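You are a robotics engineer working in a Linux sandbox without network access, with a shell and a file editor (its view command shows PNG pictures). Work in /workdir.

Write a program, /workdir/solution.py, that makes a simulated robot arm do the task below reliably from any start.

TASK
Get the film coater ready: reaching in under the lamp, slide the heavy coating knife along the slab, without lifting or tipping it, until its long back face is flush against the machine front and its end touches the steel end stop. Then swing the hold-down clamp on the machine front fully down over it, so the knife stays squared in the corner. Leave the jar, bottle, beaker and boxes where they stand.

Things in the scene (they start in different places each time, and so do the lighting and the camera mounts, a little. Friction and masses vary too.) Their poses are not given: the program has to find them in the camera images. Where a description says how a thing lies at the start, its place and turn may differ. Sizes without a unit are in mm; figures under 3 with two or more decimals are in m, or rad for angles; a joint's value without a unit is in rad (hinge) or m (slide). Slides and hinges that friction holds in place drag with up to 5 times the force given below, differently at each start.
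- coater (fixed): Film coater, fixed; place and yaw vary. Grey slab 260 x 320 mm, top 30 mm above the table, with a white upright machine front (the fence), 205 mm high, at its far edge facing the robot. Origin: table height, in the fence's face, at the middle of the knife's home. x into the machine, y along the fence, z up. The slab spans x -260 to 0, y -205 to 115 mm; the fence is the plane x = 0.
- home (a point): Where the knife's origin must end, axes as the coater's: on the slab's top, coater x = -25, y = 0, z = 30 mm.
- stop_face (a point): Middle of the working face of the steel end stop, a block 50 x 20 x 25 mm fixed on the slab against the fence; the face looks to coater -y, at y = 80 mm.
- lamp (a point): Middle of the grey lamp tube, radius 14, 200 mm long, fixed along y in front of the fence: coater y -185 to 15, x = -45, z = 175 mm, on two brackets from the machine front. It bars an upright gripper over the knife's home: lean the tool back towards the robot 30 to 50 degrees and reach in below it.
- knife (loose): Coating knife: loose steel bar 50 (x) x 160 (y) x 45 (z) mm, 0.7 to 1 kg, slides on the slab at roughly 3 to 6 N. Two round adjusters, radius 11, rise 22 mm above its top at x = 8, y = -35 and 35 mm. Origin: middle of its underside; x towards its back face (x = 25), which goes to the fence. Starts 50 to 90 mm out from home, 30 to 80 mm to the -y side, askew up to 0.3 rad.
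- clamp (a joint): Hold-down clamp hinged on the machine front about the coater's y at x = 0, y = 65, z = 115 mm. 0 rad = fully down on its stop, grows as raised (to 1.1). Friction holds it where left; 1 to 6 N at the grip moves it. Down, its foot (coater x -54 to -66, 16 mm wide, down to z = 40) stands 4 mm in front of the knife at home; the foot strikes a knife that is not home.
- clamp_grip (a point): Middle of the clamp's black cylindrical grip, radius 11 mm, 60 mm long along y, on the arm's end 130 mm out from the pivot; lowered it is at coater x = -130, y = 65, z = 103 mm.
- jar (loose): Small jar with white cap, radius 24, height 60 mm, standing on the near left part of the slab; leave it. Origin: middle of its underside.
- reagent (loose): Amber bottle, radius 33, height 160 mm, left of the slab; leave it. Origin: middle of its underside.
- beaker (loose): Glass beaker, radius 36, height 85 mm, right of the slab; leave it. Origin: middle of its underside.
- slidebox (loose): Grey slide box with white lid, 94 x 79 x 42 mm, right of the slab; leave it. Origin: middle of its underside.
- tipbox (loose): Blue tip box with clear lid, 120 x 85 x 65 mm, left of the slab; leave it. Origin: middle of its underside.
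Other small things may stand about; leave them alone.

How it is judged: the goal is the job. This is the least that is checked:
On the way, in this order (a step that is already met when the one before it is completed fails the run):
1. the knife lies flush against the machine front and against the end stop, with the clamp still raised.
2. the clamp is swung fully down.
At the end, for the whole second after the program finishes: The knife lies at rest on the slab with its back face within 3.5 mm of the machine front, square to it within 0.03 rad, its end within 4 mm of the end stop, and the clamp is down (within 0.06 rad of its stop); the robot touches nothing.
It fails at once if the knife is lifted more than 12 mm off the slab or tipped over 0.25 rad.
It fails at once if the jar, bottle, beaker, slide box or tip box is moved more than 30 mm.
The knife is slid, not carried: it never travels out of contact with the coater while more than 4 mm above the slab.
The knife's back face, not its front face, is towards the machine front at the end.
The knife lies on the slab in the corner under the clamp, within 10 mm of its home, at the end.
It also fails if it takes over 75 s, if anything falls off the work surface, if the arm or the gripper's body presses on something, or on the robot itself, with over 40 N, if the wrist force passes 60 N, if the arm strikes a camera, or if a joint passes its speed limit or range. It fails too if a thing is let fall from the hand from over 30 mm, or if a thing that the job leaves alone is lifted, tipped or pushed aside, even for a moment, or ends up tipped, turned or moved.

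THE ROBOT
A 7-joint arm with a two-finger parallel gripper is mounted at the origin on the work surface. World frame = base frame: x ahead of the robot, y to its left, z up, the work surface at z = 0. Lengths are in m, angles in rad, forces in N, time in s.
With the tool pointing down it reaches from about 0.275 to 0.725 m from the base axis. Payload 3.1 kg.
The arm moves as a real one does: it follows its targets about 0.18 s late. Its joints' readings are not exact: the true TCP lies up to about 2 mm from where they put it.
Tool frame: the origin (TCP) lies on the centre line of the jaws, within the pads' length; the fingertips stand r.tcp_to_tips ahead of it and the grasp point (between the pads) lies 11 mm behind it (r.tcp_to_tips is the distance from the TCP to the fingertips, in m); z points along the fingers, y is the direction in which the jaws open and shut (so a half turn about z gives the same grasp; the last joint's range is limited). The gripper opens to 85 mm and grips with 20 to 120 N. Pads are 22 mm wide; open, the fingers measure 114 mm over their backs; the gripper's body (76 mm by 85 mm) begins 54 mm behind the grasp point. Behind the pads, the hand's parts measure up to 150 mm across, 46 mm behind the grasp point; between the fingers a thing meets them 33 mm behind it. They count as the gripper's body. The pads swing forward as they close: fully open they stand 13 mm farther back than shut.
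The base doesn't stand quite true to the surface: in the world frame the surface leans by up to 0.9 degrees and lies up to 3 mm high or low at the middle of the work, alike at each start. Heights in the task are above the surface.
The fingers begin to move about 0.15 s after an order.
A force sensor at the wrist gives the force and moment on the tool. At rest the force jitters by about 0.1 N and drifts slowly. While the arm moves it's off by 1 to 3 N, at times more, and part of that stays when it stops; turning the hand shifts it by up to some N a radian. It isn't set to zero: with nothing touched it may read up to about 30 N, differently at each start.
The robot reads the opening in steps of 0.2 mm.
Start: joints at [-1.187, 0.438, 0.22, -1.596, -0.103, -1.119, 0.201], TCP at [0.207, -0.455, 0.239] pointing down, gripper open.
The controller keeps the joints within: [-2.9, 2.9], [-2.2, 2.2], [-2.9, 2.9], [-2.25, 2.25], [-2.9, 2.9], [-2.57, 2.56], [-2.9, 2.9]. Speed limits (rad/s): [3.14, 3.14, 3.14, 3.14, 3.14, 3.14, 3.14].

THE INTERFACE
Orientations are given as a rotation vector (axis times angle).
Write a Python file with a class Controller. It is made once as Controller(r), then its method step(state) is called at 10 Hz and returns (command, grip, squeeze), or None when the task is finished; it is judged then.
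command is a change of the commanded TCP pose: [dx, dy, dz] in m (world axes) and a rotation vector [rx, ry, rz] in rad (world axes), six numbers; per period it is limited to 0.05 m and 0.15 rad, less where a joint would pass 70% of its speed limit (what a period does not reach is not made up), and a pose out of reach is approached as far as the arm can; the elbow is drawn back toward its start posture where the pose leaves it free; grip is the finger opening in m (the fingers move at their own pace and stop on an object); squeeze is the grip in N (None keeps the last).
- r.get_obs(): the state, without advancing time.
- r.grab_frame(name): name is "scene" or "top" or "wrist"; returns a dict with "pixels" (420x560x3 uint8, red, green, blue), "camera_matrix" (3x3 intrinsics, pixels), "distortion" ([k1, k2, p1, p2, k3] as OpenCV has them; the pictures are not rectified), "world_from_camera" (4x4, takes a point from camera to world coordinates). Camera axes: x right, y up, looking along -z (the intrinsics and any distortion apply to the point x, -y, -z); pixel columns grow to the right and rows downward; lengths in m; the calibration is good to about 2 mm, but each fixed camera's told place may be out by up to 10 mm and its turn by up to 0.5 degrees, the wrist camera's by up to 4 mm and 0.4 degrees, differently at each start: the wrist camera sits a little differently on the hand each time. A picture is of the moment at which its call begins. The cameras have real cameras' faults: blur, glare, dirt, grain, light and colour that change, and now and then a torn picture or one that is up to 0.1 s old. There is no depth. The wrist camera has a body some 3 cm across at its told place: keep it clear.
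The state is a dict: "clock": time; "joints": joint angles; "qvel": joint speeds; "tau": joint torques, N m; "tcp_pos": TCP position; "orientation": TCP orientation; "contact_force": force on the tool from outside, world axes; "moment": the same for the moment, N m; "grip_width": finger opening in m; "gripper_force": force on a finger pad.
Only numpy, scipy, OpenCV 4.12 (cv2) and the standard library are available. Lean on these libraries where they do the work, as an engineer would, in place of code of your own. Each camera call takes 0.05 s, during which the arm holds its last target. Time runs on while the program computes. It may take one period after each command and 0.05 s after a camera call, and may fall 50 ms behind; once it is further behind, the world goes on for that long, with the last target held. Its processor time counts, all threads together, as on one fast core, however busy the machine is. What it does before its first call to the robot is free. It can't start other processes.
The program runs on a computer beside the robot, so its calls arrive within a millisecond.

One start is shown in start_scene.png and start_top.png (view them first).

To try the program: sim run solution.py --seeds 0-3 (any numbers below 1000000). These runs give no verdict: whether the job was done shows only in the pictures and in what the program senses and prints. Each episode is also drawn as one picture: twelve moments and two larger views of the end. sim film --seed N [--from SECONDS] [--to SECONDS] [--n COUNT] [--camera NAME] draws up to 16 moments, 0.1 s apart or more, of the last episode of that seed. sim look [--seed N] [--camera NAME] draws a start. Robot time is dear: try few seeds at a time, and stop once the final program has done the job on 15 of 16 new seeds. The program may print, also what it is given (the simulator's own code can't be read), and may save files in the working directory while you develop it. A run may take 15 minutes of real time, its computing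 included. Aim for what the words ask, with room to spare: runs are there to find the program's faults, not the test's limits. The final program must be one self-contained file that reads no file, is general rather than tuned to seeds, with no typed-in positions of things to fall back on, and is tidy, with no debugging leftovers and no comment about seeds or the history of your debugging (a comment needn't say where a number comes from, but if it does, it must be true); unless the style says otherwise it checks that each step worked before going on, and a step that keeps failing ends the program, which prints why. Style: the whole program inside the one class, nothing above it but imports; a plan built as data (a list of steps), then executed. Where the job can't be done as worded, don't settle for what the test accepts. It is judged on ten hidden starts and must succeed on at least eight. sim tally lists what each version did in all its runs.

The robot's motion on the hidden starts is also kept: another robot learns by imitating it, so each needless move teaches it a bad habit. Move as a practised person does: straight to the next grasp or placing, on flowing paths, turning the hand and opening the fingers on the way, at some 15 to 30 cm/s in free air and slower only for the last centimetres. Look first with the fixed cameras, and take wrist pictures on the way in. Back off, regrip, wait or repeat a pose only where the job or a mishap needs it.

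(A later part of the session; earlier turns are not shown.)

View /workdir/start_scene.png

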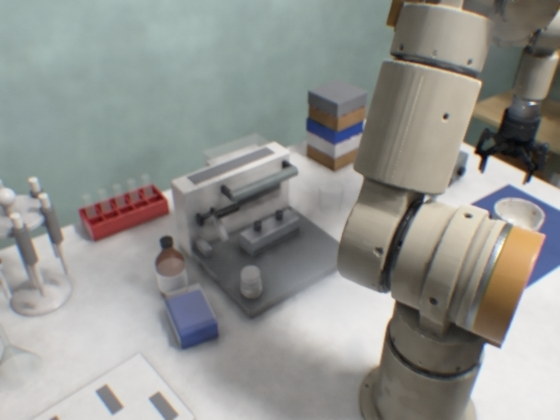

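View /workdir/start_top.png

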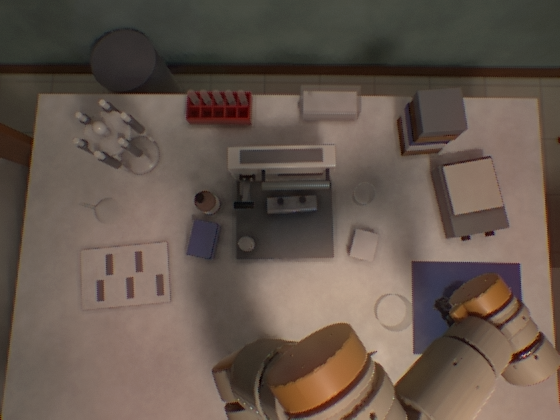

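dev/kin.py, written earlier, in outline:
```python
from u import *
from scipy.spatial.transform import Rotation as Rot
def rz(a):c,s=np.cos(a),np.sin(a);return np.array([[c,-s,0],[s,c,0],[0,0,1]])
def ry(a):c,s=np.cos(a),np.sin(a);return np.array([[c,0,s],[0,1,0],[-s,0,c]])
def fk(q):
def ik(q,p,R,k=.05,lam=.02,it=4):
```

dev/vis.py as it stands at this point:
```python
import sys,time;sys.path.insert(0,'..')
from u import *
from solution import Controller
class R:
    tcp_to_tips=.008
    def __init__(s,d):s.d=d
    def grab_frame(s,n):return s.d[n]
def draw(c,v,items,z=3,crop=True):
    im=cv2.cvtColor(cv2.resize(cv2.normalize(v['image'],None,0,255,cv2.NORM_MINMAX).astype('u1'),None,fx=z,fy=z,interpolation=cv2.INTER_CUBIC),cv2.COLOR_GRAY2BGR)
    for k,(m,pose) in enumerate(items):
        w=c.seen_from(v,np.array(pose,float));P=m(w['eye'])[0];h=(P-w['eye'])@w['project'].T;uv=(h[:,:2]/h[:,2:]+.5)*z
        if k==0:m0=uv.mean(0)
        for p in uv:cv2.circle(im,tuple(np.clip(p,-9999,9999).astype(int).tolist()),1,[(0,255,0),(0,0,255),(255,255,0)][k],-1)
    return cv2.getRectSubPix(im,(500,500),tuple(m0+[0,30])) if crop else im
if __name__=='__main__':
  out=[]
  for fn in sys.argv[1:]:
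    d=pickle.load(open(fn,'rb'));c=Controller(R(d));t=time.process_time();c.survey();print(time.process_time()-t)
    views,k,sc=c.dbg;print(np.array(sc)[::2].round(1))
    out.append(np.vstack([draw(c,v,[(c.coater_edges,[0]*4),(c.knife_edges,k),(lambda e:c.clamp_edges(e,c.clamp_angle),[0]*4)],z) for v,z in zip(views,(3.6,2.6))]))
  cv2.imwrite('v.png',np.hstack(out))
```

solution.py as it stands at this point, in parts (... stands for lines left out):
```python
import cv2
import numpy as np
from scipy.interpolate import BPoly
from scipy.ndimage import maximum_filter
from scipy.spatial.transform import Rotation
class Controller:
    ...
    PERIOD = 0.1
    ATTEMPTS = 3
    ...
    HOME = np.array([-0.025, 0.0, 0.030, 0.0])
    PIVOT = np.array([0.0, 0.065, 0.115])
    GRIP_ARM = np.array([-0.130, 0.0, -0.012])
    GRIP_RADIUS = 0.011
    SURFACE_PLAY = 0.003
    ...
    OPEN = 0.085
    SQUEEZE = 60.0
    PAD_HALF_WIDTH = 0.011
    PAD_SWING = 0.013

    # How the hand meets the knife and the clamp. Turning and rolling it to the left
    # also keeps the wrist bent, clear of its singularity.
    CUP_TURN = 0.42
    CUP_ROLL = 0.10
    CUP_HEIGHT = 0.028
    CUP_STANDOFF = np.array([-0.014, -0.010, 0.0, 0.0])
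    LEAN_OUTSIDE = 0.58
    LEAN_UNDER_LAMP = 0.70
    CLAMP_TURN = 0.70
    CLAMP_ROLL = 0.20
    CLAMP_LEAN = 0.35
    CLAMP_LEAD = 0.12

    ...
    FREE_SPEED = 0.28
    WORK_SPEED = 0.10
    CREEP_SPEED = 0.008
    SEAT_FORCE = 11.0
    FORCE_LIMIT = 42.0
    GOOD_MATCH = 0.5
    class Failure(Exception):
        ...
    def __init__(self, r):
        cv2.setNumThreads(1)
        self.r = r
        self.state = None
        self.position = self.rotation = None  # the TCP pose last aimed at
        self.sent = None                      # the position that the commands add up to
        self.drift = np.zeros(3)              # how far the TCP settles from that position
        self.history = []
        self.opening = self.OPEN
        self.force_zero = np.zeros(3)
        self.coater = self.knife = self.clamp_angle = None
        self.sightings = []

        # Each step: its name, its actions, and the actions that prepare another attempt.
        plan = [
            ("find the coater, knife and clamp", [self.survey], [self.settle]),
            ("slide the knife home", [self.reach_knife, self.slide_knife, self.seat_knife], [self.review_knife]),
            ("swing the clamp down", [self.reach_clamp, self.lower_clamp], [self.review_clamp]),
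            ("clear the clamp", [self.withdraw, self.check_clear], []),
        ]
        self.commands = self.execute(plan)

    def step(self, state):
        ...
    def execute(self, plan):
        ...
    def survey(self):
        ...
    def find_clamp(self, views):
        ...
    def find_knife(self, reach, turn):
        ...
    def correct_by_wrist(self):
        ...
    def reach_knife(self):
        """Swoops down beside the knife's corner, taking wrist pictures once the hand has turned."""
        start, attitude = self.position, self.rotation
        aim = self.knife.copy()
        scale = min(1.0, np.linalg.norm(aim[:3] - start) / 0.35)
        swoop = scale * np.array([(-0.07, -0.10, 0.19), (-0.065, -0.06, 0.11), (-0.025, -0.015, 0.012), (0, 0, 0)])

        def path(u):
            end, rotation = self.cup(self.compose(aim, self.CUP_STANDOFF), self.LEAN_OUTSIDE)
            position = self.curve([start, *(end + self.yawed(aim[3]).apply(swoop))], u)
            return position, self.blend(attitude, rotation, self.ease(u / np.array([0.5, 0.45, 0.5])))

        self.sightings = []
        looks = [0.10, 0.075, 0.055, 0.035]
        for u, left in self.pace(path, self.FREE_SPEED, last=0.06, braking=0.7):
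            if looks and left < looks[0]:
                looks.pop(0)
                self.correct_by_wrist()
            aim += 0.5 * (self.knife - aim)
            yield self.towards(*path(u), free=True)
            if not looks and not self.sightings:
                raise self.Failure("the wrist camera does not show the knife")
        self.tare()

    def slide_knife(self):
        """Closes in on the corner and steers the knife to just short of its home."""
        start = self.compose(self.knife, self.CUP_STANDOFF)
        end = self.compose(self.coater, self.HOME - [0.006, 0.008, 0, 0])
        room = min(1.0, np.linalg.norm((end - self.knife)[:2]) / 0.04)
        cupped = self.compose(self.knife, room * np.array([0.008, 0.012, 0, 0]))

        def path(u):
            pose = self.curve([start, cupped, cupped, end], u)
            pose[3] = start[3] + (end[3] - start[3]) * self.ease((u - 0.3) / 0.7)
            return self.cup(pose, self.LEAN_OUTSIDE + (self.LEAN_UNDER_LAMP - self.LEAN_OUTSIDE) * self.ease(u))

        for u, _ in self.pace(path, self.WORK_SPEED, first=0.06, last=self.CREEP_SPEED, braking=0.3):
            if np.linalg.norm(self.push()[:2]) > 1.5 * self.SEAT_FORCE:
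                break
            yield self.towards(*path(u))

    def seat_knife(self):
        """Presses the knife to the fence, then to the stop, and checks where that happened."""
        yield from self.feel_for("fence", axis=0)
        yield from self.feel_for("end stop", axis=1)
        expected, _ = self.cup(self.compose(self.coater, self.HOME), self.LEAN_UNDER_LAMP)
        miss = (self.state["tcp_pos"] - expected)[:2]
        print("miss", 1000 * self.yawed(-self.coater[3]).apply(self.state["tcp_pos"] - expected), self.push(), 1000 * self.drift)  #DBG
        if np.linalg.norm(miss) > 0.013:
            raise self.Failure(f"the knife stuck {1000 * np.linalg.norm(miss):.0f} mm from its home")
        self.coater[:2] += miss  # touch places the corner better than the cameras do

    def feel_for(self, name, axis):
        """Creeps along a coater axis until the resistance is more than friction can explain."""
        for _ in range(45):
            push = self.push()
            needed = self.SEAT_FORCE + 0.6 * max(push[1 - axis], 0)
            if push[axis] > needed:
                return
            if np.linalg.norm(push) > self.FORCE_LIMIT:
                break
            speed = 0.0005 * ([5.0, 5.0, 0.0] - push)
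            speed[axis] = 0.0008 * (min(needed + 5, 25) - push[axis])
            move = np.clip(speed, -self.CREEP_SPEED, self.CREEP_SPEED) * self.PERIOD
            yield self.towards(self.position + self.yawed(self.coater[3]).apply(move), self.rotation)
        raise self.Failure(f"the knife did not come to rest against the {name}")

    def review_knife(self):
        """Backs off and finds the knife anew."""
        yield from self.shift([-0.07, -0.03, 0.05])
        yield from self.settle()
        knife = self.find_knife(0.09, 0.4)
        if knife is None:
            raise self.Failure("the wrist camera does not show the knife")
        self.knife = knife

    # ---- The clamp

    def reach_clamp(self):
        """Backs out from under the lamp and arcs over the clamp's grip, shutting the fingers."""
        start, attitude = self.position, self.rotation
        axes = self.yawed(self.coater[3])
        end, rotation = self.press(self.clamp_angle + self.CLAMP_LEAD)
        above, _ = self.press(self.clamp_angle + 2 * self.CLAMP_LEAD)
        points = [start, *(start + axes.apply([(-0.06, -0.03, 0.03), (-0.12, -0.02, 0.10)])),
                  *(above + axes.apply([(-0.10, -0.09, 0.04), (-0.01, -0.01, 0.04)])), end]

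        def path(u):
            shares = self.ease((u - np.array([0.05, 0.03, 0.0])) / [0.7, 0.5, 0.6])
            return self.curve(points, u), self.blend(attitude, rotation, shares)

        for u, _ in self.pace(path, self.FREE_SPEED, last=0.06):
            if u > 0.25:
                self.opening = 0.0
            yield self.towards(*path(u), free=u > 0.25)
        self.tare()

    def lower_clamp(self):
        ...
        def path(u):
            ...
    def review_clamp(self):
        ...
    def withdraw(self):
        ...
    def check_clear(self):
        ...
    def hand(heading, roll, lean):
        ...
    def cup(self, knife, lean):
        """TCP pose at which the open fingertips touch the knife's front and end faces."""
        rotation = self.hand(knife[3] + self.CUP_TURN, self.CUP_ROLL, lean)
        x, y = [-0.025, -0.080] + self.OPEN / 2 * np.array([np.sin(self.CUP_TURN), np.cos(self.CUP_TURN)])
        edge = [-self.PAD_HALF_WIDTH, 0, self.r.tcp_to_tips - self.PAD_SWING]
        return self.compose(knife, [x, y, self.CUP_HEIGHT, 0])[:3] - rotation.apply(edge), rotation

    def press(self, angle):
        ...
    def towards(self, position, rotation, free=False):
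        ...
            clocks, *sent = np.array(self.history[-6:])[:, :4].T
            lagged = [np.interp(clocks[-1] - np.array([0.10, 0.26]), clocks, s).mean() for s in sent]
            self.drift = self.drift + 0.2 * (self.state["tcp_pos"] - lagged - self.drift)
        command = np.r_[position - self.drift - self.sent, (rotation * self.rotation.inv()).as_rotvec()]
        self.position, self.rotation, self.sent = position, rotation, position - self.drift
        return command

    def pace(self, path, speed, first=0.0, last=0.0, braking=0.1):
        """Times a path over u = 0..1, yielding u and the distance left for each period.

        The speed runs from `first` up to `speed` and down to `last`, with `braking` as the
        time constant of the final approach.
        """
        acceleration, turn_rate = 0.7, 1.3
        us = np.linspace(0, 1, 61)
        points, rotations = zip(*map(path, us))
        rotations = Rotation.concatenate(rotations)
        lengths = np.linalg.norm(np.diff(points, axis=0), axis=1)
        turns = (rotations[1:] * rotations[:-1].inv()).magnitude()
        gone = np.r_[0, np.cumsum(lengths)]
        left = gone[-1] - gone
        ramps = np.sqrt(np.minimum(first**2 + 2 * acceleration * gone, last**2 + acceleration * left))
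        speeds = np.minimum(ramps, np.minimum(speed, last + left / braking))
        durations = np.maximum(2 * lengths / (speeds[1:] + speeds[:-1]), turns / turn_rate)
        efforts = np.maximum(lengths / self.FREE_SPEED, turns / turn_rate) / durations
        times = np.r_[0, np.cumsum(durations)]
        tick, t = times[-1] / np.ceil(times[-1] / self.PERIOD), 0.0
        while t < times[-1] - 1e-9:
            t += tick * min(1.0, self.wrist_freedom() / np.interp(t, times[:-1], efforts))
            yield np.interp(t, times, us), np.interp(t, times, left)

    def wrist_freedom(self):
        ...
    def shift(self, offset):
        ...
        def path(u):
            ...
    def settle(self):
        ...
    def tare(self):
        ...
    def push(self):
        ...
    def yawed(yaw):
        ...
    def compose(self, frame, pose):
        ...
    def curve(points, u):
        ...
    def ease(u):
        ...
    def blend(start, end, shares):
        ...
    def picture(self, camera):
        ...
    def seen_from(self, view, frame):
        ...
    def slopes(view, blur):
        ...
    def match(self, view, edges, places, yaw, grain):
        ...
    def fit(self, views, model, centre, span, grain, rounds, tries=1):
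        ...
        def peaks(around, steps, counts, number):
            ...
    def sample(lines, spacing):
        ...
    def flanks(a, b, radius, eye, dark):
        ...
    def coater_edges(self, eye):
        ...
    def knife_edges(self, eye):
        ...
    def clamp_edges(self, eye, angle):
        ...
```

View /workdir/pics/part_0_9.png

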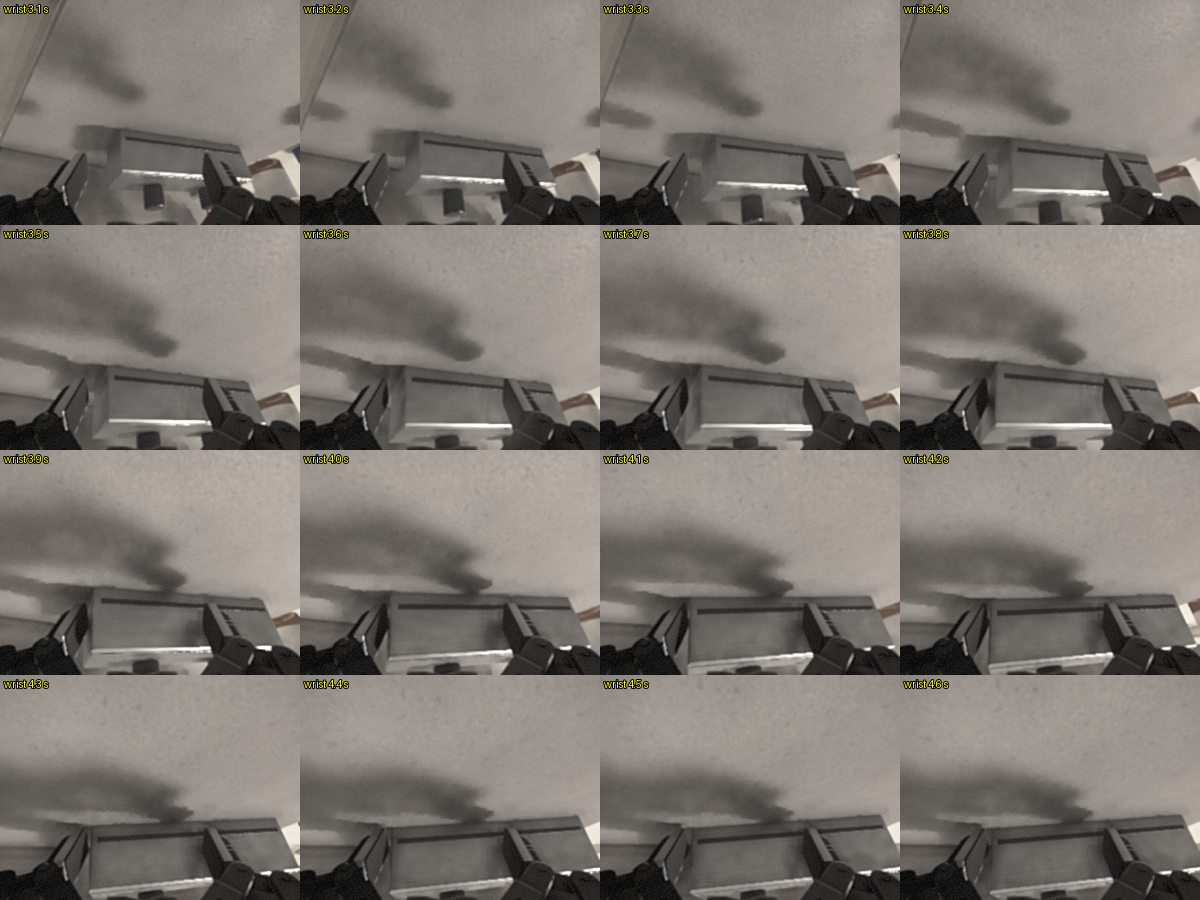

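```bash
cd /workdir/dev; cat > push2d.py <<'E'
import sys,io,contextlib;sys.path.insert(0,'..')
from kin import *
from solution import Controller
from multiprocessing import Pool
OV=eval('dict(%s)'%','.join(sys.argv[1:]))
def boxpen(p,hx,hy):
    dx=hx-abs(p.real);dy=hy-abs(p.imag);return np.maximum(np.minimum(dx,dy),0),np.where(dx<dy,np.sign(p.real),1j*np.sign(p.imag))
def batch(seed,N=75):
    g=np.random.default_rng(seed);U=lambda a,b:g.uniform(a,b,N);B=lambda a,b:a+(b-a)*g.beta(.5,.5,N)
    p=-.025-B(.05,.09)-1j*B(.03,.08);th=B(-.3,.3);m=U(.7,1);ms=U(.18,.55);mp=U(.5,1.1);mf=U(.2,.55);I=m*(.05**2+.16**2)/12
    init=np.c_[p.real*1e3+25,p.imag*1e3,th,ms,mp];v=p*0;w=th*0;e=U(-.004,.004)+1j*U(-.004,.004)
    class R: tcp_to_tips=.008
    class C(Controller):
        def see(s):i=s.i;return np.array([(p+e)[i].real,(p+e)[i].imag,.03,th[i]+g.uniform(-.03,.03)])
        def survey(s):
            i=s.i;s.tries=0;s.knife=s.see();s.coater=np.array([e[i].real+g.uniform(-.002,.002),e[i].imag+g.uniform(-.002,.002),0,g.uniform(-.02,.02)])
        def reach_knife(s):
            s.tries+=1;yield s.towards(*s.cup(s.compose(s.knife,s.CUP_STANDOFF),s.LEAN_OUTSIDE))
        def review_knife(s):
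            s.done='fail'
            while 1:yield np.zeros(6)
        def reach_clamp(s):
            s.done='ok';yield from s.shift([-.04,-.02,0])
            while 1:yield np.zeros(6)
    for k,x in OV.items():setattr(C,k,x)
    cs=[C(R) for _ in range(N)]
    for i,c in enumerate(cs):c.i=i;c.done=None;c.survey();c.survey=lambda:None;c.position,c.rotation=c.cup(c.compose(c.knife,c.CUP_STANDOFF),c.LEAN_OUTSIDE);c.sent=c.position
    TIP=np.array([[-.011,y,-.005] for y in(.0425,.05,-.0425,-.05)]+[[0,0,0]])
    def hand():
        h=np.array([c.rotation.apply(TIP)+c.sent for c in cs]);return h[...,0]+1j*h[...,1]
    H=[hand()]*3;h=H[0].copy();F=p*0;peak=th*0;T=th*0;dt=4e-4;ph=U(0,6.28),U(0,6.28);ff=th*0;wob=0*p
    for k in range(90):
        for i,c in enumerate(cs):
            c.step(dict(clock=k*.1,tcp_pos=np.array([h[i,4].real,h[i,4].imag,c.sent[2]]),contact_force=np.array([F[i].real,F[i].imag,0])+g.normal(0,.5,3),joints=Q0,qvel=Q0*0))
            if not c.done:T[i]=k*.1
        if k<14:wob=.003*min(k/4,1)*(np.sin(ph[0]+k*.4)+1j*np.sin(ph[1]+k*.4))
        H.append(hand()+wob[:,None])
        if all(c.done for c in cs) and k*.1>T.max()+.7:break
        for j in range(250):
            tgt=H[-3]+(H[-2]-H[-3])*j/250;hv=(tgt-h)/.08;h=h+hv*dt;E=np.exp(1j*th)[:,None];P=p[:,None]
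            vel=lambda x:v[:,None]+1j*w[:,None]*(x-P)
            def con(d,n,vr,mu,K):
                vn=(vr*n.conj()).real;vt=(vr*n.conj()).imag;N_=np.maximum(K*d-np.minimum(d*4e5,50)*vn,0);return n*(N_-1j*np.clip(vt*400,-mu[:,None]*N_,mu[:,None]*N_))
            X=P+E*np.array([.025+.08j,.025-.08j,-.025+.08j,-.025-.08j]);V=vel(X)
            f=-V*np.minimum(150,(ms*m*9.8/4)[:,None]/(abs(V)+1e-9))+con(np.maximum(X.real,0),-1+0*X,V,mf,5e4)
            d,n=boxpen(X-(.09j),.05,.01);f+=con(d,n,V,mf,5e4)
            S=P*0+(-.05+.08j);d,n=boxpen((S-P)/E,.025,.08);fs=con(d,-n*E,vel(S),mf,5e4)
            Y=h[:,:4];d,n=boxpen((Y-P)/E,.025,.08);fh=con(d,-n*E,vel(Y)-hv[:,:4],mp,5e3)
            ft=np.c_[f,fs,fh];xt=np.c_[X,S,Y]-P
            v+=ft.sum(1)/m*dt;w+=(xt.conj()*ft).imag.sum(1)/I*dt;p+=v*dt;th+=w*dt
            F=-fh.sum(1)-5e3*np.maximum(Y.real,0).sum(1)
        peak=np.maximum(peak,abs(F))
    X=p[:,None]+np.exp(1j*th)[:,None]*np.array([.025+.08j,.025-.08j,-.025+.08j])
    return np.c_[init,[c.done=='ok' for c in cs],-X[:,:2].real.min(1)*1e3,80-X[:,[0,2]].imag.min(1)*1e3,th,peak,T]
def quiet(s):
    with contextlib.redirect_stdout(io.StringIO()):return batch(s)
with Pool(4) as P:r=np.vstack(P.map(quiet,range(4)))
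bad=(r[:,5]==0)|(r[:,6]>2)|(r[:,7]>2)|(r[:,9]>45);np.set_printoptions(precision=2)
print('bad',bad.sum(),'of',len(r),'| x y yaw ms mp ok gapx gapy yaw peak T');print(r[bad][:14]);print(np.percentile(r[~bad,6:],[50,95,100],axis=0))
E
time OMP_NUM_THREADS=1 python3 push2d.py
```

```text
bad 300 of 300 | x y yaw ms mp ok gapx gapy yaw peak T
[[-83.92 -53.96  -0.27   0.18   0.94   1.     5.99   0.17  -0.04  18.79   4.7 ]
 [-84.4  -79.72   0.3    0.29   0.84   1.     5.85   0.13  -0.04  20.35   3.4 ]
 [-66.35 -45.55  -0.24   0.33   1.09   1.     5.56   0.11  -0.03  19.88   4.  ]
 [-90.   -38.63  -0.25   0.54   0.75   1.     4.88   0.03  -0.03  20.61   4.  ]
 [-89.94 -30.37   0.16   0.21   1.09   1.     5.51   0.14  -0.03  18.94   4.3 ]
 [-87.81 -32.35   0.21   0.47   0.75   1.     3.75   0.02  -0.02  20.59   3.5 ]
 [-63.38 -68.69   0.27   0.36   0.61   1.     5.69   0.06  -0.04  19.76   4.2 ]
 [-51.97 -79.05   0.02   0.23   0.97   1.     4.79   0.09  -0.03  17.47   3.8 ]
 [-70.71 -56.12  -0.28   0.32   0.66   1.     5.19   0.06  -0.03  19.62   4.2 ]
 [-78.8  -75.11  -0.11   0.32   0.84   1.     4.54   0.04  -0.03  17.61   5.1 ]
 [-71.05 -70.89   0.05   0.27   0.89   1.     5.4    0.11  -0.03  19.12   3.9 ]
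 [-80.32 -65.23   0.1    0.29   0.62   1.     5.96   0.09  -0.04  20.7    4.3 ]
 [-51.35 -44.61   0.13   0.34   0.52   1.     5.44   0.09  -0.03  22.65   3.2 ]
 [-79.66 -31.25  -0.24   0.54   1.09   1.     4.34   0.04  -0.03  18.33   3.5 ]]
Traceback (most recent call last):
  File "/workdir/dev/push2d.py", line 59, in <module>
    print('bad',bad.sum(),'of',len(r),'| x y yaw ms mp ok gapx gapy yaw peak T');print(r[bad][:14]);print(np.percentile(r[~bad,6:],[50,95,100],axis=0))
                                                                                                          ~~~~~~~~~~~~~^^^^^^^^^^^^^^^^^^^^^^^^^^^^^^^
IndexError: index -1 is out of bounds for axis 0 with size 0

real	0m6.731s
user	0m18.852s
sys	0m0.114s
```

```bash
cd /workdir/dev; cat > judge.py <<'E'
from vis import *
import io,contextlib
from kin import rz
out=[]
for k in sys.argv[1:]:
    d=pickle.load(open(f'd/s{k}.pkl','rb'));c=Controller(R(d));co=d['log'][-1][4]
    with contextlib.redirect_stdout(io.StringIO()):c.survey()
    v0=c.dbg[0][-1];d.update(d['end']);v=dict(c.picture('scene'),eye=v0['eye'],project=v0['project'])
    ks,s=c.fit([v],c.knife_edges,c.HOME,[.01,.01,0,.1],.002,3,3)
    w=c.seen_from(c.picture('wrist'),co)
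    kw,s2=c.fit([w],c.knife_edges,c.HOME,[.012,.012,.006,.12],.002,4,4)
    cl=max((c.fit([w],lambda e:c.clamp_edges(e,0.),[0,0,0,0],[.01,.01,.006,.04],.002,4,4),),key=lambda x:x[1])[0]
    print(k,'scene',((ks-c.HOME)*1e3).round(1),'%.2f'%s,'| wrist',((kw-c.HOME)*1e3).round(1),'%.2f'%s2,'| clamp',(cl*1e3).round(1))
    out.append(draw(c,w,[(c.coater_edges,[0]*4),(c.knife_edges,kw),(lambda e:c.clamp_edges(e,0.),cl)],1,False)[::-1,::-1])
out+=[out[0]*0]*(-len(out)%3)
cv2.imwrite('j.png',np.vstack([np.hstack(out[i:i+3]) for i in range(0,len(out),3)]))
E
python3 judge.py 0 1 2 3 4 5 6 7 8
```

```text
0 scene [ -13.    -4.     0.  -137.2] 0.64 | wrist [ -10.6   -3.8    3.  -125.3] 0.62 | clamp [ 2.7  0.5 -2.5 16.4]
1 scene [  -6.5   -4.     0.  -113.3] 0.55 | wrist [ -5.3  -3.7   1.  -83.5] 0.45 | clamp [ 6.  -0.  -7.2  1.5]
2 scene [ -12.    -8.5    0.  -155.1] 0.54 | wrist [ -11.7   -2.3    1.5 -152.1] 0.58 | clamp [ 4.   3.5 -5.2 17.9]
3 scene [ -13.    -4.     0.  -155.1] 0.38 | wrist [ -11.5   -3.9    2.  -170. ] 0.33 | clamp [ 1.6 -0.7 -2.8  6. ]
4 scene [-13.   -7.5   0.  -83.5] 0.52 | wrist [ -12.7   -4.2   -1.5 -161.1] 0.50 | clamp [  3.    1.   -8.5 -13.4]
5 scene [ -11.    -3.     0.  -155.1] 0.47 | wrist [ -10.7   -0.1   -2.3 -113.3] 0.28 | clamp [-0.5 -0.1 -6.   6. ]
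6 scene [ -13.    -5.     0.  -155.1] 0.40 | wrist [ -14.    -5.2    0.  -161.1] 0.55 | clamp [ 2.9  0.6 -9.5 -6. ]
7 scene [ -13.    -4.     0.  -155.1] 0.37 | wrist [ -13.3   -6.     2.5 -161.1] 0.53 | clamp [ 3.5 -0.3 -7.2 -3. ]
8 scene [ -13.    -4.     0.  -155.1] 0.45 | wrist [ -13.8   -6.3    0.5 -155.1] 0.69 | clamp [ 4.3  0.2 -9.   4.5]
```

```bash
cd /workdir; python3 - <<'E'
s=open('solution.py').read()
def rep(a,b):
    global s
    assert s.count(a)==1,a
    s=s.replace(a,b)
rep('''        start, attitude = self.position, self.rotation
        axes = self.yawed''','''        start, attitude = self.state["tcp_pos"], self.rotation
        axes = self.yawed''')
rep("[(-0.06, -0.03, 0.03), (-0.12, -0.02, 0.10)]","[(-0.025, -0.045, 0.0), (-0.14, -0.03, 0.09)]")
open('solution.py','w').write(s)
e=open('dev/push2d.py').read()
e=e.replace("s.done='ok';yield from s.shift([-.04,-.02,0])","s.done='ok';s.clamp_angle=.8\n            for o in super().reach_clamp():\n                yield o\n                if s.position[2]>.07:break")
e=e.replace("print(np.percentile(r[~bad,6:]","print(np.percentile(r[:,6:]")
open('dev/push2d.py','w').write(e)
E
cd dev; OMP_NUM_THREADS=1 python3 push2d.py
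```

```text
bad 90 of 300 | x y yaw ms mp ok gapx gapy yaw peak T
[[-90.   -38.63  -0.25   0.54   0.75   1.     3.03   0.01  -0.02  20.61   4.  ]
 [-51.35 -44.61   0.13   0.34   0.52   1.     4.44   0.04  -0.03  22.65   3.2 ]
 [-80.37 -32.81   0.26   0.35   0.99   1.     2.38   0.01  -0.01  19.39   4.4 ]
 [-54.69 -30.3    0.14   0.2    0.65   1.     4.6    0.1   -0.03  21.19   3.1 ]
 [-89.82 -79.52  -0.28   0.26   0.95   1.     2.29   0.02  -0.01  19.85   3.4 ]
 [-88.06 -51.48   0.08   0.3    0.95   1.     3.29   0.03  -0.02  21.     3.2 ]
 [-59.67 -57.62   0.11   0.37   0.67   1.     2.81   0.01  -0.02  20.14   3.5 ]
 [-57.84 -38.01  -0.03   0.42   0.62   1.     2.85   0.01  -0.02  20.57   3.8 ]
 [-89.98 -73.52  -0.29   0.34   0.71   1.     5.     0.06  -0.03  21.4    4.2 ]
 [-77.44 -32.33   0.26   0.54   0.94   1.     4.45   0.03  -0.03  20.48   4.1 ]
 [-65.61 -70.92   0.05   0.19   0.87   1.     3.19   0.05  -0.02  19.84   4.  ]
 [-71.12 -79.89  -0.17   0.25   0.71   1.     4.01   0.04  -0.03  20.39   3.8 ]
 [-63.12 -63.38  -0.15   0.25   1.06   1.     2.72   0.03  -0.02  21.     4.1 ]
 [-68.56 -36.86   0.17   0.39   0.64   1.     3.15   0.01  -0.02  20.73   4.6 ]]
[[ 1.27  0.   -0.01 19.85  4.  ]
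 [ 4.44  0.2   0.   22.07  4.9 ]
 [60.95  2.72  0.39 74.73  5.8 ]]
```

```bash
cd /workdir; python3 - <<'E'
s=open('solution.py').read()
def rep(a,b):
    global s
    assert s.count(a)==1,a
    s=s.replace(a,b)
rep('''        start, attitude = self.state["tcp_pos"], self.rotation
''','''        start, attitude = self.position, self.rotation
''')
rep("[(-0.025, -0.045, 0.0), (-0.14, -0.03, 0.09)]","[(-0.04, -0.03, 0.005), (-0.13, -0.02, 0.10)]")
rep('''self.FREE_SPEED, last=0.06):
            if u > 0.25''','''self.FREE_SPEED, first=0.035, last=0.06):
            if u > 0.25''')
a=s.index("    def slide_knife");b=s.index("    def review_knife")
s=s[:a]+'''    def slide_knife(self):
        """Closes in on the corner and steers the knife to just short of the fence and the stop.

        A knife turned to the left may only come square on the fence. It is kept further
        from the stop until then, or its leading corner would catch in front of the stop.
        """
        skew = self.knife[3] - self.coater[3]
        start = self.compose(self.knife, self.CUP_STANDOFF)
        cupped = self.compose(self.knife, [self.CX, self.CY - self.CS * skew, 0, 0])
        end = self.compose(self.coater, self.HOME - [0.006, 0.010 + self.YS * max(skew, 0), 0, 0])

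        def path(u):
            pose = self.curve([start, cupped, cupped, end], u)
            return self.cup(pose, self.LEAN_OUTSIDE + (self.LEAN_UNDER_LAMP - self.LEAN_OUTSIDE) * self.ease(u))

        for u, _ in self.pace(path, self.WORK_SPEED, first=0.06, last=self.CREEP_SPEED, braking=0.3, turn_rate=0.35):
            if np.linalg.norm(self.push()[:2]) > self.SEAT_FORCE:
                break
            yield self.towards(*path(u))

    def seat_knife(self):
        """Presses the knife to the fence, then to the stop, and checks where that happened."""
        expected, square = self.cup(self.compose(self.coater, self.HOME), self.LEAN_UNDER_LAMP)
        yield from self.feel_for("fence", 0, self.CREEP_SPEED, expected, square)
        yield from self.feel_for("end stop", 1, 2 * self.CREEP_SPEED, expected, square)  # the arm is softer sideways
        miss = (self.state["tcp_pos"] - expected)[:2]
        print("miss", 1000 * self.yawed(-self.coater[3]).apply(self.state["tcp_pos"] - expected), self.push(), 1000 * self.drift)  #DBG
        if np.linalg.norm(miss) > 0.012:
            raise self.Failure(f"the knife stuck {1000 * np.linalg.norm(miss):.0f} mm from its home")
        self.coater[:2] += miss  # touch places the corner better than the cameras do

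    def feel_for(self, name, axis, creep, expected, square):
        """Creeps along a coater axis until the resistance is more than friction can explain."""
        axes = self.yawed(self.coater[3])
        for _ in range(50):
            push = self.push()
            needed = self.SEAT_FORCE + 0.6 * max(push[1 - axis], 0)
            if push[axis] > needed:
                return
            if np.linalg.norm(push) > self.FORCE_LIMIT:
                break
            clear_run = max(axes.inv().apply(expected - self.position)[axis] - 0.008, 0)
            velocity = np.clip(0.0005 * ([5.0, 5.0, 0.0] - push), -creep, creep)
            velocity[axis] = (creep + 2 * clear_run) * np.clip((min(needed + 5, 25) - push[axis]) / 10, -1, 1)
            rotation = self.blend(self.rotation, square, 0.1)
            yield self.towards(self.position + axes.apply(velocity) * self.PERIOD, rotation)
        raise self.Failure(f"the knife did not come to rest against the {name}")

    def release_knife(self):
        """Eases off sideways first: a finger still pressing on the end would drag the knife out."""
        for _ in range(10):
            push = self.push()
            velocity = [-0.002 - 0.0008 * max(push[0], 0), -0.035, 0]
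            yield self.towards(self.position + self.yawed(self.coater[3]).apply(velocity) * self.PERIOD, self.rotation)
            if push[1] < 5:
                return

'''+s[b:]
rep("self.slide_knife, self.seat_knife], [self.review_knife]),","self.slide_knife, self.seat_knife, self.release_knife],\n             [self.release_knife, self.review_knife]),")
rep("braking=0.1):","braking=0.1, turn_rate=1.3):")
rep("acceleration, turn_rate = 0.7, 1.3","acceleration = 0.7")
rep("    LEAN_OUTSIDE = ","    CX, CY, CS, YS = 0.006, 0.006, 0.02, 0.06\n    LEAN_OUTSIDE = ")
open('solution.py','w').write(s)
E
cd dev; export OMP_NUM_THREADS=1; sed -i 's/N=75/N=150/' push2d.py; for o in "" "CY=.012 CS=0 YS=0" "CY=.003 CS=0" "CY=.006 CS=.02 YS=.03" "CY=.006 CS=0 CUP_TURN=.35"; do echo == $o; python3 push2d.py $o; done
```

```text
==
bad 29 of 600 | x y yaw ms mp ok gapx gapy yaw peak T
[[-70.71 -31.5    0.26   0.22   1.08   0.    37.86  11.63   0.23  24.01   2.4 ]
 [-80.23 -44.26   0.29   0.54   1.09   1.    26.81   8.21   0.17  23.47   2.5 ]
 [-86.92 -30.38   0.29   0.35   0.91   0.    78.24 -34.4    0.46  27.81   6.3 ]
 [-89.98 -30.43   0.22   0.27   0.72   1.    19.27   5.74   0.12  27.95   3.3 ]
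 [-89.8  -30.03   0.23   0.2    0.67   0.    90.77 -39.39   0.56  35.25   6.7 ]
 [-89.81 -36.44   0.3    0.32   0.83   1.    29.97   9.17   0.18  24.84   2.9 ]
 [-62.44 -33.15   0.29   0.23   0.84   1.    22.61   6.81   0.14  25.89   3.  ]
 [-86.09 -31.44   0.19   0.28   0.74   0.    22.01   6.64   0.13  22.53   2.8 ]
 [-78.18 -57.65   0.29   0.54   0.91   1.    19.43   5.64   0.11  26.01   3.3 ]
 [-76.49 -44.16   0.3    0.31   0.81   0.    34.7   10.67   0.21  23.39   2.7 ]
 [-89.77 -31.6    0.28   0.43   0.95   1.    25.83   7.94   0.16  21.29   2.8 ]
 [-87.5  -30.01   0.3    0.5    0.89   0.    72.82 -22.45   0.47  26.26   6.3 ]
 [-61.28 -30.02   0.28   0.47   0.73   1.    22.24   6.74   0.14  22.34   2.8 ]
 [-78.61 -31.24   0.2    0.33   1.05   0.    30.35   9.34   0.19  24.86   2.5 ]]
[[ 0.23  0.01 -0.   25.57  4.2 ]
 [ 1.28  0.24  0.   28.57  5.  ]
 [97.01 11.63  0.63 61.97  6.7 ]]
== CY=.012 CS=0 YS=0
bad 9 of 600 | x y yaw ms mp ok gapx gapy yaw peak T
[[-86.92 -30.38   0.29   0.35   0.91   0.    79.3  -37.92   0.45  31.43   6.4 ]
 [-89.98 -30.43   0.22   0.27   0.72   1.    11.99   3.52   0.07  21.97   2.9 ]
 [-89.81 -36.44   0.3    0.32   0.83   1.    30.82   9.42   0.19  24.39   2.6 ]
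 [-89.77 -31.6    0.28   0.43   0.95   0.    33.09  10.12   0.2   24.24   2.4 ]
 [-87.5  -30.01   0.3    0.5    0.89   0.    36.99  11.37   0.23  23.46   2.7 ]
 [-88.65 -30.06   0.29   0.54   0.99   0.    51.35  12.09   0.33  58.03   1.9 ]
 [-89.82 -31.07   0.28   0.4    0.71   0.    30.47   9.24   0.19  23.68   2.9 ]
 [-80.2  -31.03   0.21   0.44   0.74   1.    19.82   5.93   0.12  25.14   2.5 ]
 [-71.51 -30.95   0.3    0.18   1.01   0.    23.85   7.1    0.14  25.42   2.1 ]]
[[ 0.2   0.01 -0.   25.87  4.  ]
 [ 0.98  0.2   0.   28.82  4.7 ]
 [79.3  12.09  0.45 58.03  6.4 ]]
== CY=.003 CS=0
bad 22 of 600 | x y yaw ms mp ok gapx gapy yaw peak T
[[-80.23 -44.26   0.29   0.54   1.09   1.    20.51   6.26   0.13  22.98   2.6 ]
 [-86.92 -30.38   0.29   0.35   0.91   0.    78.18 -34.21   0.46  27.59   6.3 ]
 [-89.98 -30.43   0.22   0.27   0.72   1.    12.04   3.49   0.07  23.36   3.4 ]
 [-89.8  -30.03   0.23   0.2    0.67   0.    88.33 -39.25   0.53  37.96   6.7 ]
 [-86.09 -31.44   0.19   0.28   0.74   0.    22.07   6.66   0.13  22.66   2.8 ]
 [-72.7  -32.59   0.25   0.53   0.96   1.     9.24   2.67   0.05  24.59   2.8 ]
 [-76.49 -44.16   0.3    0.31   0.81   0.    33.62  10.34   0.21  22.59   2.7 ]
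 [-89.77 -31.6    0.28   0.43   0.95   1.    25.95   7.98   0.16  21.57   2.8 ]
 [-87.5  -30.01   0.3    0.5    0.89   0.    72.6  -22.     0.47  25.55   6.3 ]
 [-78.61 -31.24   0.2    0.33   1.05   0.    30.4    9.35   0.19  24.9    2.5 ]
 [-88.65 -30.06   0.29   0.54   0.99   0.    41.44  13.11   0.26  26.75   2.  ]
 [-89.82 -31.07   0.28   0.4    0.71   0.    75.14 -24.74   0.48  25.04   6.5 ]
 [-87.52 -46.53   0.29   0.53   0.76   0.    33.18   9.99   0.2   26.25   2.6 ]
 [-89.16 -32.86   0.3    0.43   0.73   0.    75.9  -26.07   0.48  27.99   6.5 ]]
[[ 0.23  0.01 -0.   25.63  4.2 ]
 [ 1.17  0.18  0.   28.41  5.  ]
 [88.33 13.11  0.53 44.36  6.7 ]]
== CY=.006 CS=.02 YS=.03
bad 20 of 600 | x y yaw ms mp ok gapx gapy yaw peak T
[[-86.92 -30.38   0.29   0.35   0.91   0.    78.68 -36.1    0.46  28.01   6.3 ]
 [-89.98 -30.43   0.22   0.27   0.72   0.    51.46  11.81   0.33  79.37   1.8 ]
 [-89.8  -30.03   0.23   0.2    0.67   0.    84.08 -41.25   0.49  40.95   6.6 ]
 [-90.   -39.16   0.13   0.55   0.91   0.    20.81   6.23   0.12  25.05   2.8 ]
 [-76.49 -44.16   0.3    0.31   0.81   0.    35.39  10.83   0.22  24.37   2.6 ]
 [-87.5  -30.01   0.3    0.5    0.89   0.    73.1  -23.24   0.47  26.29   6.3 ]
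 [-61.28 -30.02   0.28   0.47   0.73   1.    20.68   6.22   0.12  24.16   2.8 ]
 [-78.61 -31.24   0.2    0.33   1.05   0.    30.84   9.5    0.19  23.99   2.4 ]
 [-82.47 -32.57   0.27   0.22   0.71   0.    75.6  -26.28   0.48  34.5    6.6 ]
 [-88.65 -30.06   0.29   0.54   0.99   0.    71.97 -24.95   0.44  35.39   6.5 ]
 [-89.82 -31.07   0.28   0.4    0.71   0.    75.51 -26.65   0.48  26.1    6.5 ]
 [-72.05 -37.47   0.3    0.4    0.99   1.    13.05   3.88   0.08  24.22   2.8 ]
 [-87.52 -46.53   0.29   0.53   0.76   0.    33.53  10.2    0.21  23.45   2.4 ]
 [-89.16 -32.86   0.3    0.43   0.73   0.    54.47   4.71   0.35  46.31   1.8 ]]
[[ 0.22  0.01 -0.   25.51  4.1 ]
 [ 1.09  0.22  0.   28.79  4.9 ]
 [84.08 12.33  0.49 79.37  6.6 ]]
== CY=.006 CS=0 CUP_TURN=.35
bad 11 of 600 | x y yaw ms mp ok gapx gapy yaw peak T
[[-89.77 -31.6    0.28   0.43   0.95   1.    24.84   7.49   0.15  24.72   2.8 ]
 [-87.5  -30.01   0.3    0.5    0.89   0.    65.64 -15.99   0.41  25.26   6.3 ]
 [-61.28 -30.02   0.28   0.47   0.73   1.    19.33   5.72   0.11  24.11   2.9 ]
 [-88.65 -30.06   0.29   0.54   0.99   0.    28.77   8.78   0.18  21.08   2.6 ]
 [-72.05 -37.47   0.3    0.4    0.99   1.    12.18   3.54   0.07  22.78   2.9 ]
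 [-89.16 -32.86   0.3    0.43   0.73   1.    25.74   7.75   0.16  23.37   3.1 ]
 [-80.2  -31.03   0.21   0.44   0.74   1.    16.71   4.85   0.1   24.88   2.8 ]
 [-66.37 -31.81   0.27   0.35   1.05   1.    14.8    4.41   0.09  21.68   2.6 ]
 [-86.   -35.48   0.25   0.54   1.03   1.    12.78   3.71   0.07  23.28   3.  ]
 [-82.36 -30.86   0.3    0.25   0.75   0.    22.83   6.82   0.14  22.98   3.  ]
 [-79.22 -31.28   0.3    0.27   0.96   1.    12.66   3.63   0.07  24.58   3.  ]]
[[ 0.42  0.01 -0.   25.64  4.2 ]
 [ 1.42  0.13  0.   28.44  5.  ]
 [65.64  8.78  0.41 30.95  6.3 ]]
```

```bash
cd /workdir; python3 - <<'E'
s=open('solution.py').read()
def rep(a,b):
    global s
    assert s.count(a)==1,a
    s=s.replace(a,b)
rep("        cupped = self.compose(self.knife, [self.CX, self.CY - self.CS * skew, 0, 0])\n","        beside = self.compose(self.knife, [self.BX, self.BY, 0, 0])\n        cupped = self.compose(self.knife, [self.CX, self.CY, 0, 0])\n")
rep("[start, cupped, cupped, end]","[start, beside, cupped, end]")
rep("CX, CY, CS, YS = 0.006, 0.006, 0.02, 0.06","BX, BY, CX, CY, CS, YS = -0.008, 0.012, 0.012, 0.012, 0.5, 0.0")
a=s.index("        rotation = self.hand(knife[3] + self.CUP_TURN");b=s.index("        edge = [-self.PAD")
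s=s[:a]+'''        turn = self.CUP_TURN - self.CS * np.clip(knife[3] - self.coater[3], 0, 0.33)
        rotation = self.hand(knife[3] + turn, self.CUP_ROLL, lean)
        x, y = [-0.025, -0.080] + self.OPEN / 2 * np.array([np.sin(turn), np.cos(turn)])
'''+s[b:]
open('solution.py','w').write(s)
E
cd dev; export OMP_NUM_THREADS=1; sed -i 's/\[:14\]/[:5]/' push2d.py; for o in "" "CS=0" "CS=.35 CUP_TURN=.37" "CS=.35 CUP_TURN=.37 YS=.02" "CS=.35 CUP_TURN=.37 BY=.018 CX=.025 CY=.016" "CS=.35 CUP_TURN=.37 BX=0 CX=.02 CY=.02" "CS=0 CUP_TURN=.32"; do echo == $o; python3 push2d.py $o; done
```

```text
==
bad 4 of 600 | x y yaw ms mp ok gapx gapy yaw peak T
[[-72.7  -32.59   0.25   0.53   0.96   1.    11.41   3.38   0.07  23.25   2.4 ]
 [-87.5  -30.01   0.3    0.5    0.89   0.    24.07   7.26   0.15  25.78   2.8 ]
 [-80.2  -31.03   0.21   0.44   0.74   1.    24.6    7.47   0.15  22.14   2.4 ]
 [-58.36 -54.36   0.3    0.52   0.8    0.    15.66   4.3    0.09  23.86   2.1 ]]
[[ 0.2   0.01 -0.   25.74  4.1 ]
 [ 0.88  0.2   0.   28.44  4.7 ]
 [24.6   7.47  0.15 31.59  5.1 ]]
== CS=0
bad 12 of 600 | x y yaw ms mp ok gapx gapy yaw peak T
[[-86.92 -30.38   0.29   0.35   0.91   0.    79.56 -38.31   0.46  27.08   6.3 ]
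 [-89.98 -30.43   0.22   0.27   0.72   1.    15.25   4.52   0.09  26.58   2.9 ]
 [-89.77 -31.6    0.28   0.43   0.95   0.    51.27  12.29   0.33  53.32   1.7 ]
 [-87.5  -30.01   0.3    0.5    0.89   0.    26.22   8.06   0.16  22.17   2.7 ]
 [-88.65 -30.06   0.29   0.54   0.99   0.    51.86  10.81   0.33  50.84   1.8 ]]
[[ 0.2   0.01 -0.   25.77  4.  ]
 [ 0.97  0.2   0.   28.6   4.7 ]
 [79.56 12.29  0.46 93.06  6.3 ]]
== CS=.35 CUP_TURN=.37
bad 2 of 600 | x y yaw ms mp ok gapx gapy yaw peak T
[[-87.5  -30.01   0.3    0.5    0.89   0.    23.74   7.2    0.14  22.54   2.7 ]
 [-61.28 -30.02   0.28   0.47   0.73   1.    21.42   6.4    0.13  24.71   2.4 ]]
[[ 0.32  0.01 -0.   25.73  4.  ]
 [ 1.16  0.15  0.   28.87  4.7 ]
 [23.74  7.2   0.14 31.51  5.1 ]]
== CS=.35 CUP_TURN=.37 YS=.02
bad 5 of 600 | x y yaw ms mp ok gapx gapy yaw peak T
[[-72.7  -32.59   0.25   0.53   0.96   1.    10.17   2.99   0.06  20.82   2.5 ]
 [-52.16 -43.25   0.29   0.4    0.97   1.    29.2    8.22   0.17  21.59   2.3 ]
 [-87.5  -30.01   0.3    0.5    0.89   0.    22.94   6.9    0.14  23.47   2.9 ]
 [-88.65 -30.06   0.29   0.54   0.99   0.    28.93   8.64   0.17  24.67   2.3 ]
 [-80.2  -31.03   0.21   0.44   0.74   1.    23.32   7.05   0.14  21.98   2.5 ]]
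[[ 0.32  0.01 -0.   25.55  4.1 ]
 [ 1.11  0.16  0.   28.4   4.8 ]
 [29.2   8.64  0.17 31.29  5.3 ]]
== CS=.35 CUP_TURN=.37 BY=.018 CX=.025 CY=.016
bad 8 of 600 | x y yaw ms mp ok gapx gapy yaw peak T
[[-86.92 -30.38   0.29   0.35   0.91   0.    50.9   13.24   0.32  73.48   1.7 ]
 [-89.77 -31.6    0.28   0.43   0.95   0.    50.85  13.37   0.32  69.99   1.8 ]
 [-87.5  -30.01   0.3    0.5    0.89   0.    30.43   9.37   0.19  22.07   2.6 ]
 [-88.65 -30.06   0.29   0.54   0.99   0.    31.93   9.53   0.19  23.84   2.2 ]
 [-89.82 -31.07   0.28   0.4    0.71   0.    32.22   9.85   0.2   22.05   2.7 ]]
[[ 0.34  0.01 -0.   25.73  4.05]
 [ 1.14  0.16  0.   28.42  4.7 ]
 [54.27 13.37  0.35 88.37  5.1 ]]
== CS=.35 CUP_TURN=.37 BX=0 CX=.02 CY=.02
bad 5 of 600 | x y yaw ms mp ok gapx gapy yaw peak T
[[-89.77 -31.6    0.28   0.43   0.95   0.    55.63   1.81   0.36  75.72   1.4 ]
 [-87.5  -30.01   0.3    0.5    0.89   0.    24.13   7.28   0.15  23.74   2.7 ]
 [-61.28 -30.02   0.28   0.47   0.73   1.    21.98   6.53   0.13  26.77   2.4 ]
 [-88.65 -30.06   0.29   0.54   0.99   1.     2.04   0.    -0.01  29.33   4.1 ]
 [-79.13 -30.22   0.24   0.31   0.58   0.    54.07   5.15   0.35  88.7    1.3 ]]
[[ 0.33  0.01 -0.   25.77  4.  ]
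 [ 1.09  0.15  0.   28.39  4.7 ]
 [55.63  7.28  0.36 88.7   5.1 ]]
== CS=0 CUP_TURN=.32
bad 2 of 600 | x y yaw ms mp ok gapx gapy yaw peak T
[[-89.77 -31.6    0.28   0.43   0.95   1.    28.68   8.73   0.18  22.44   2.3 ]
 [-88.65 -30.06   0.29   0.54   0.99   1.     2.46   0.    -0.02  29.28   4.  ]]
[[ 0.49  0.02 -0.   25.6   4.  ]
 [ 1.39  0.13  0.   28.21  4.7 ]
 [28.68  8.73  0.18 30.69  5.1 ]]
```

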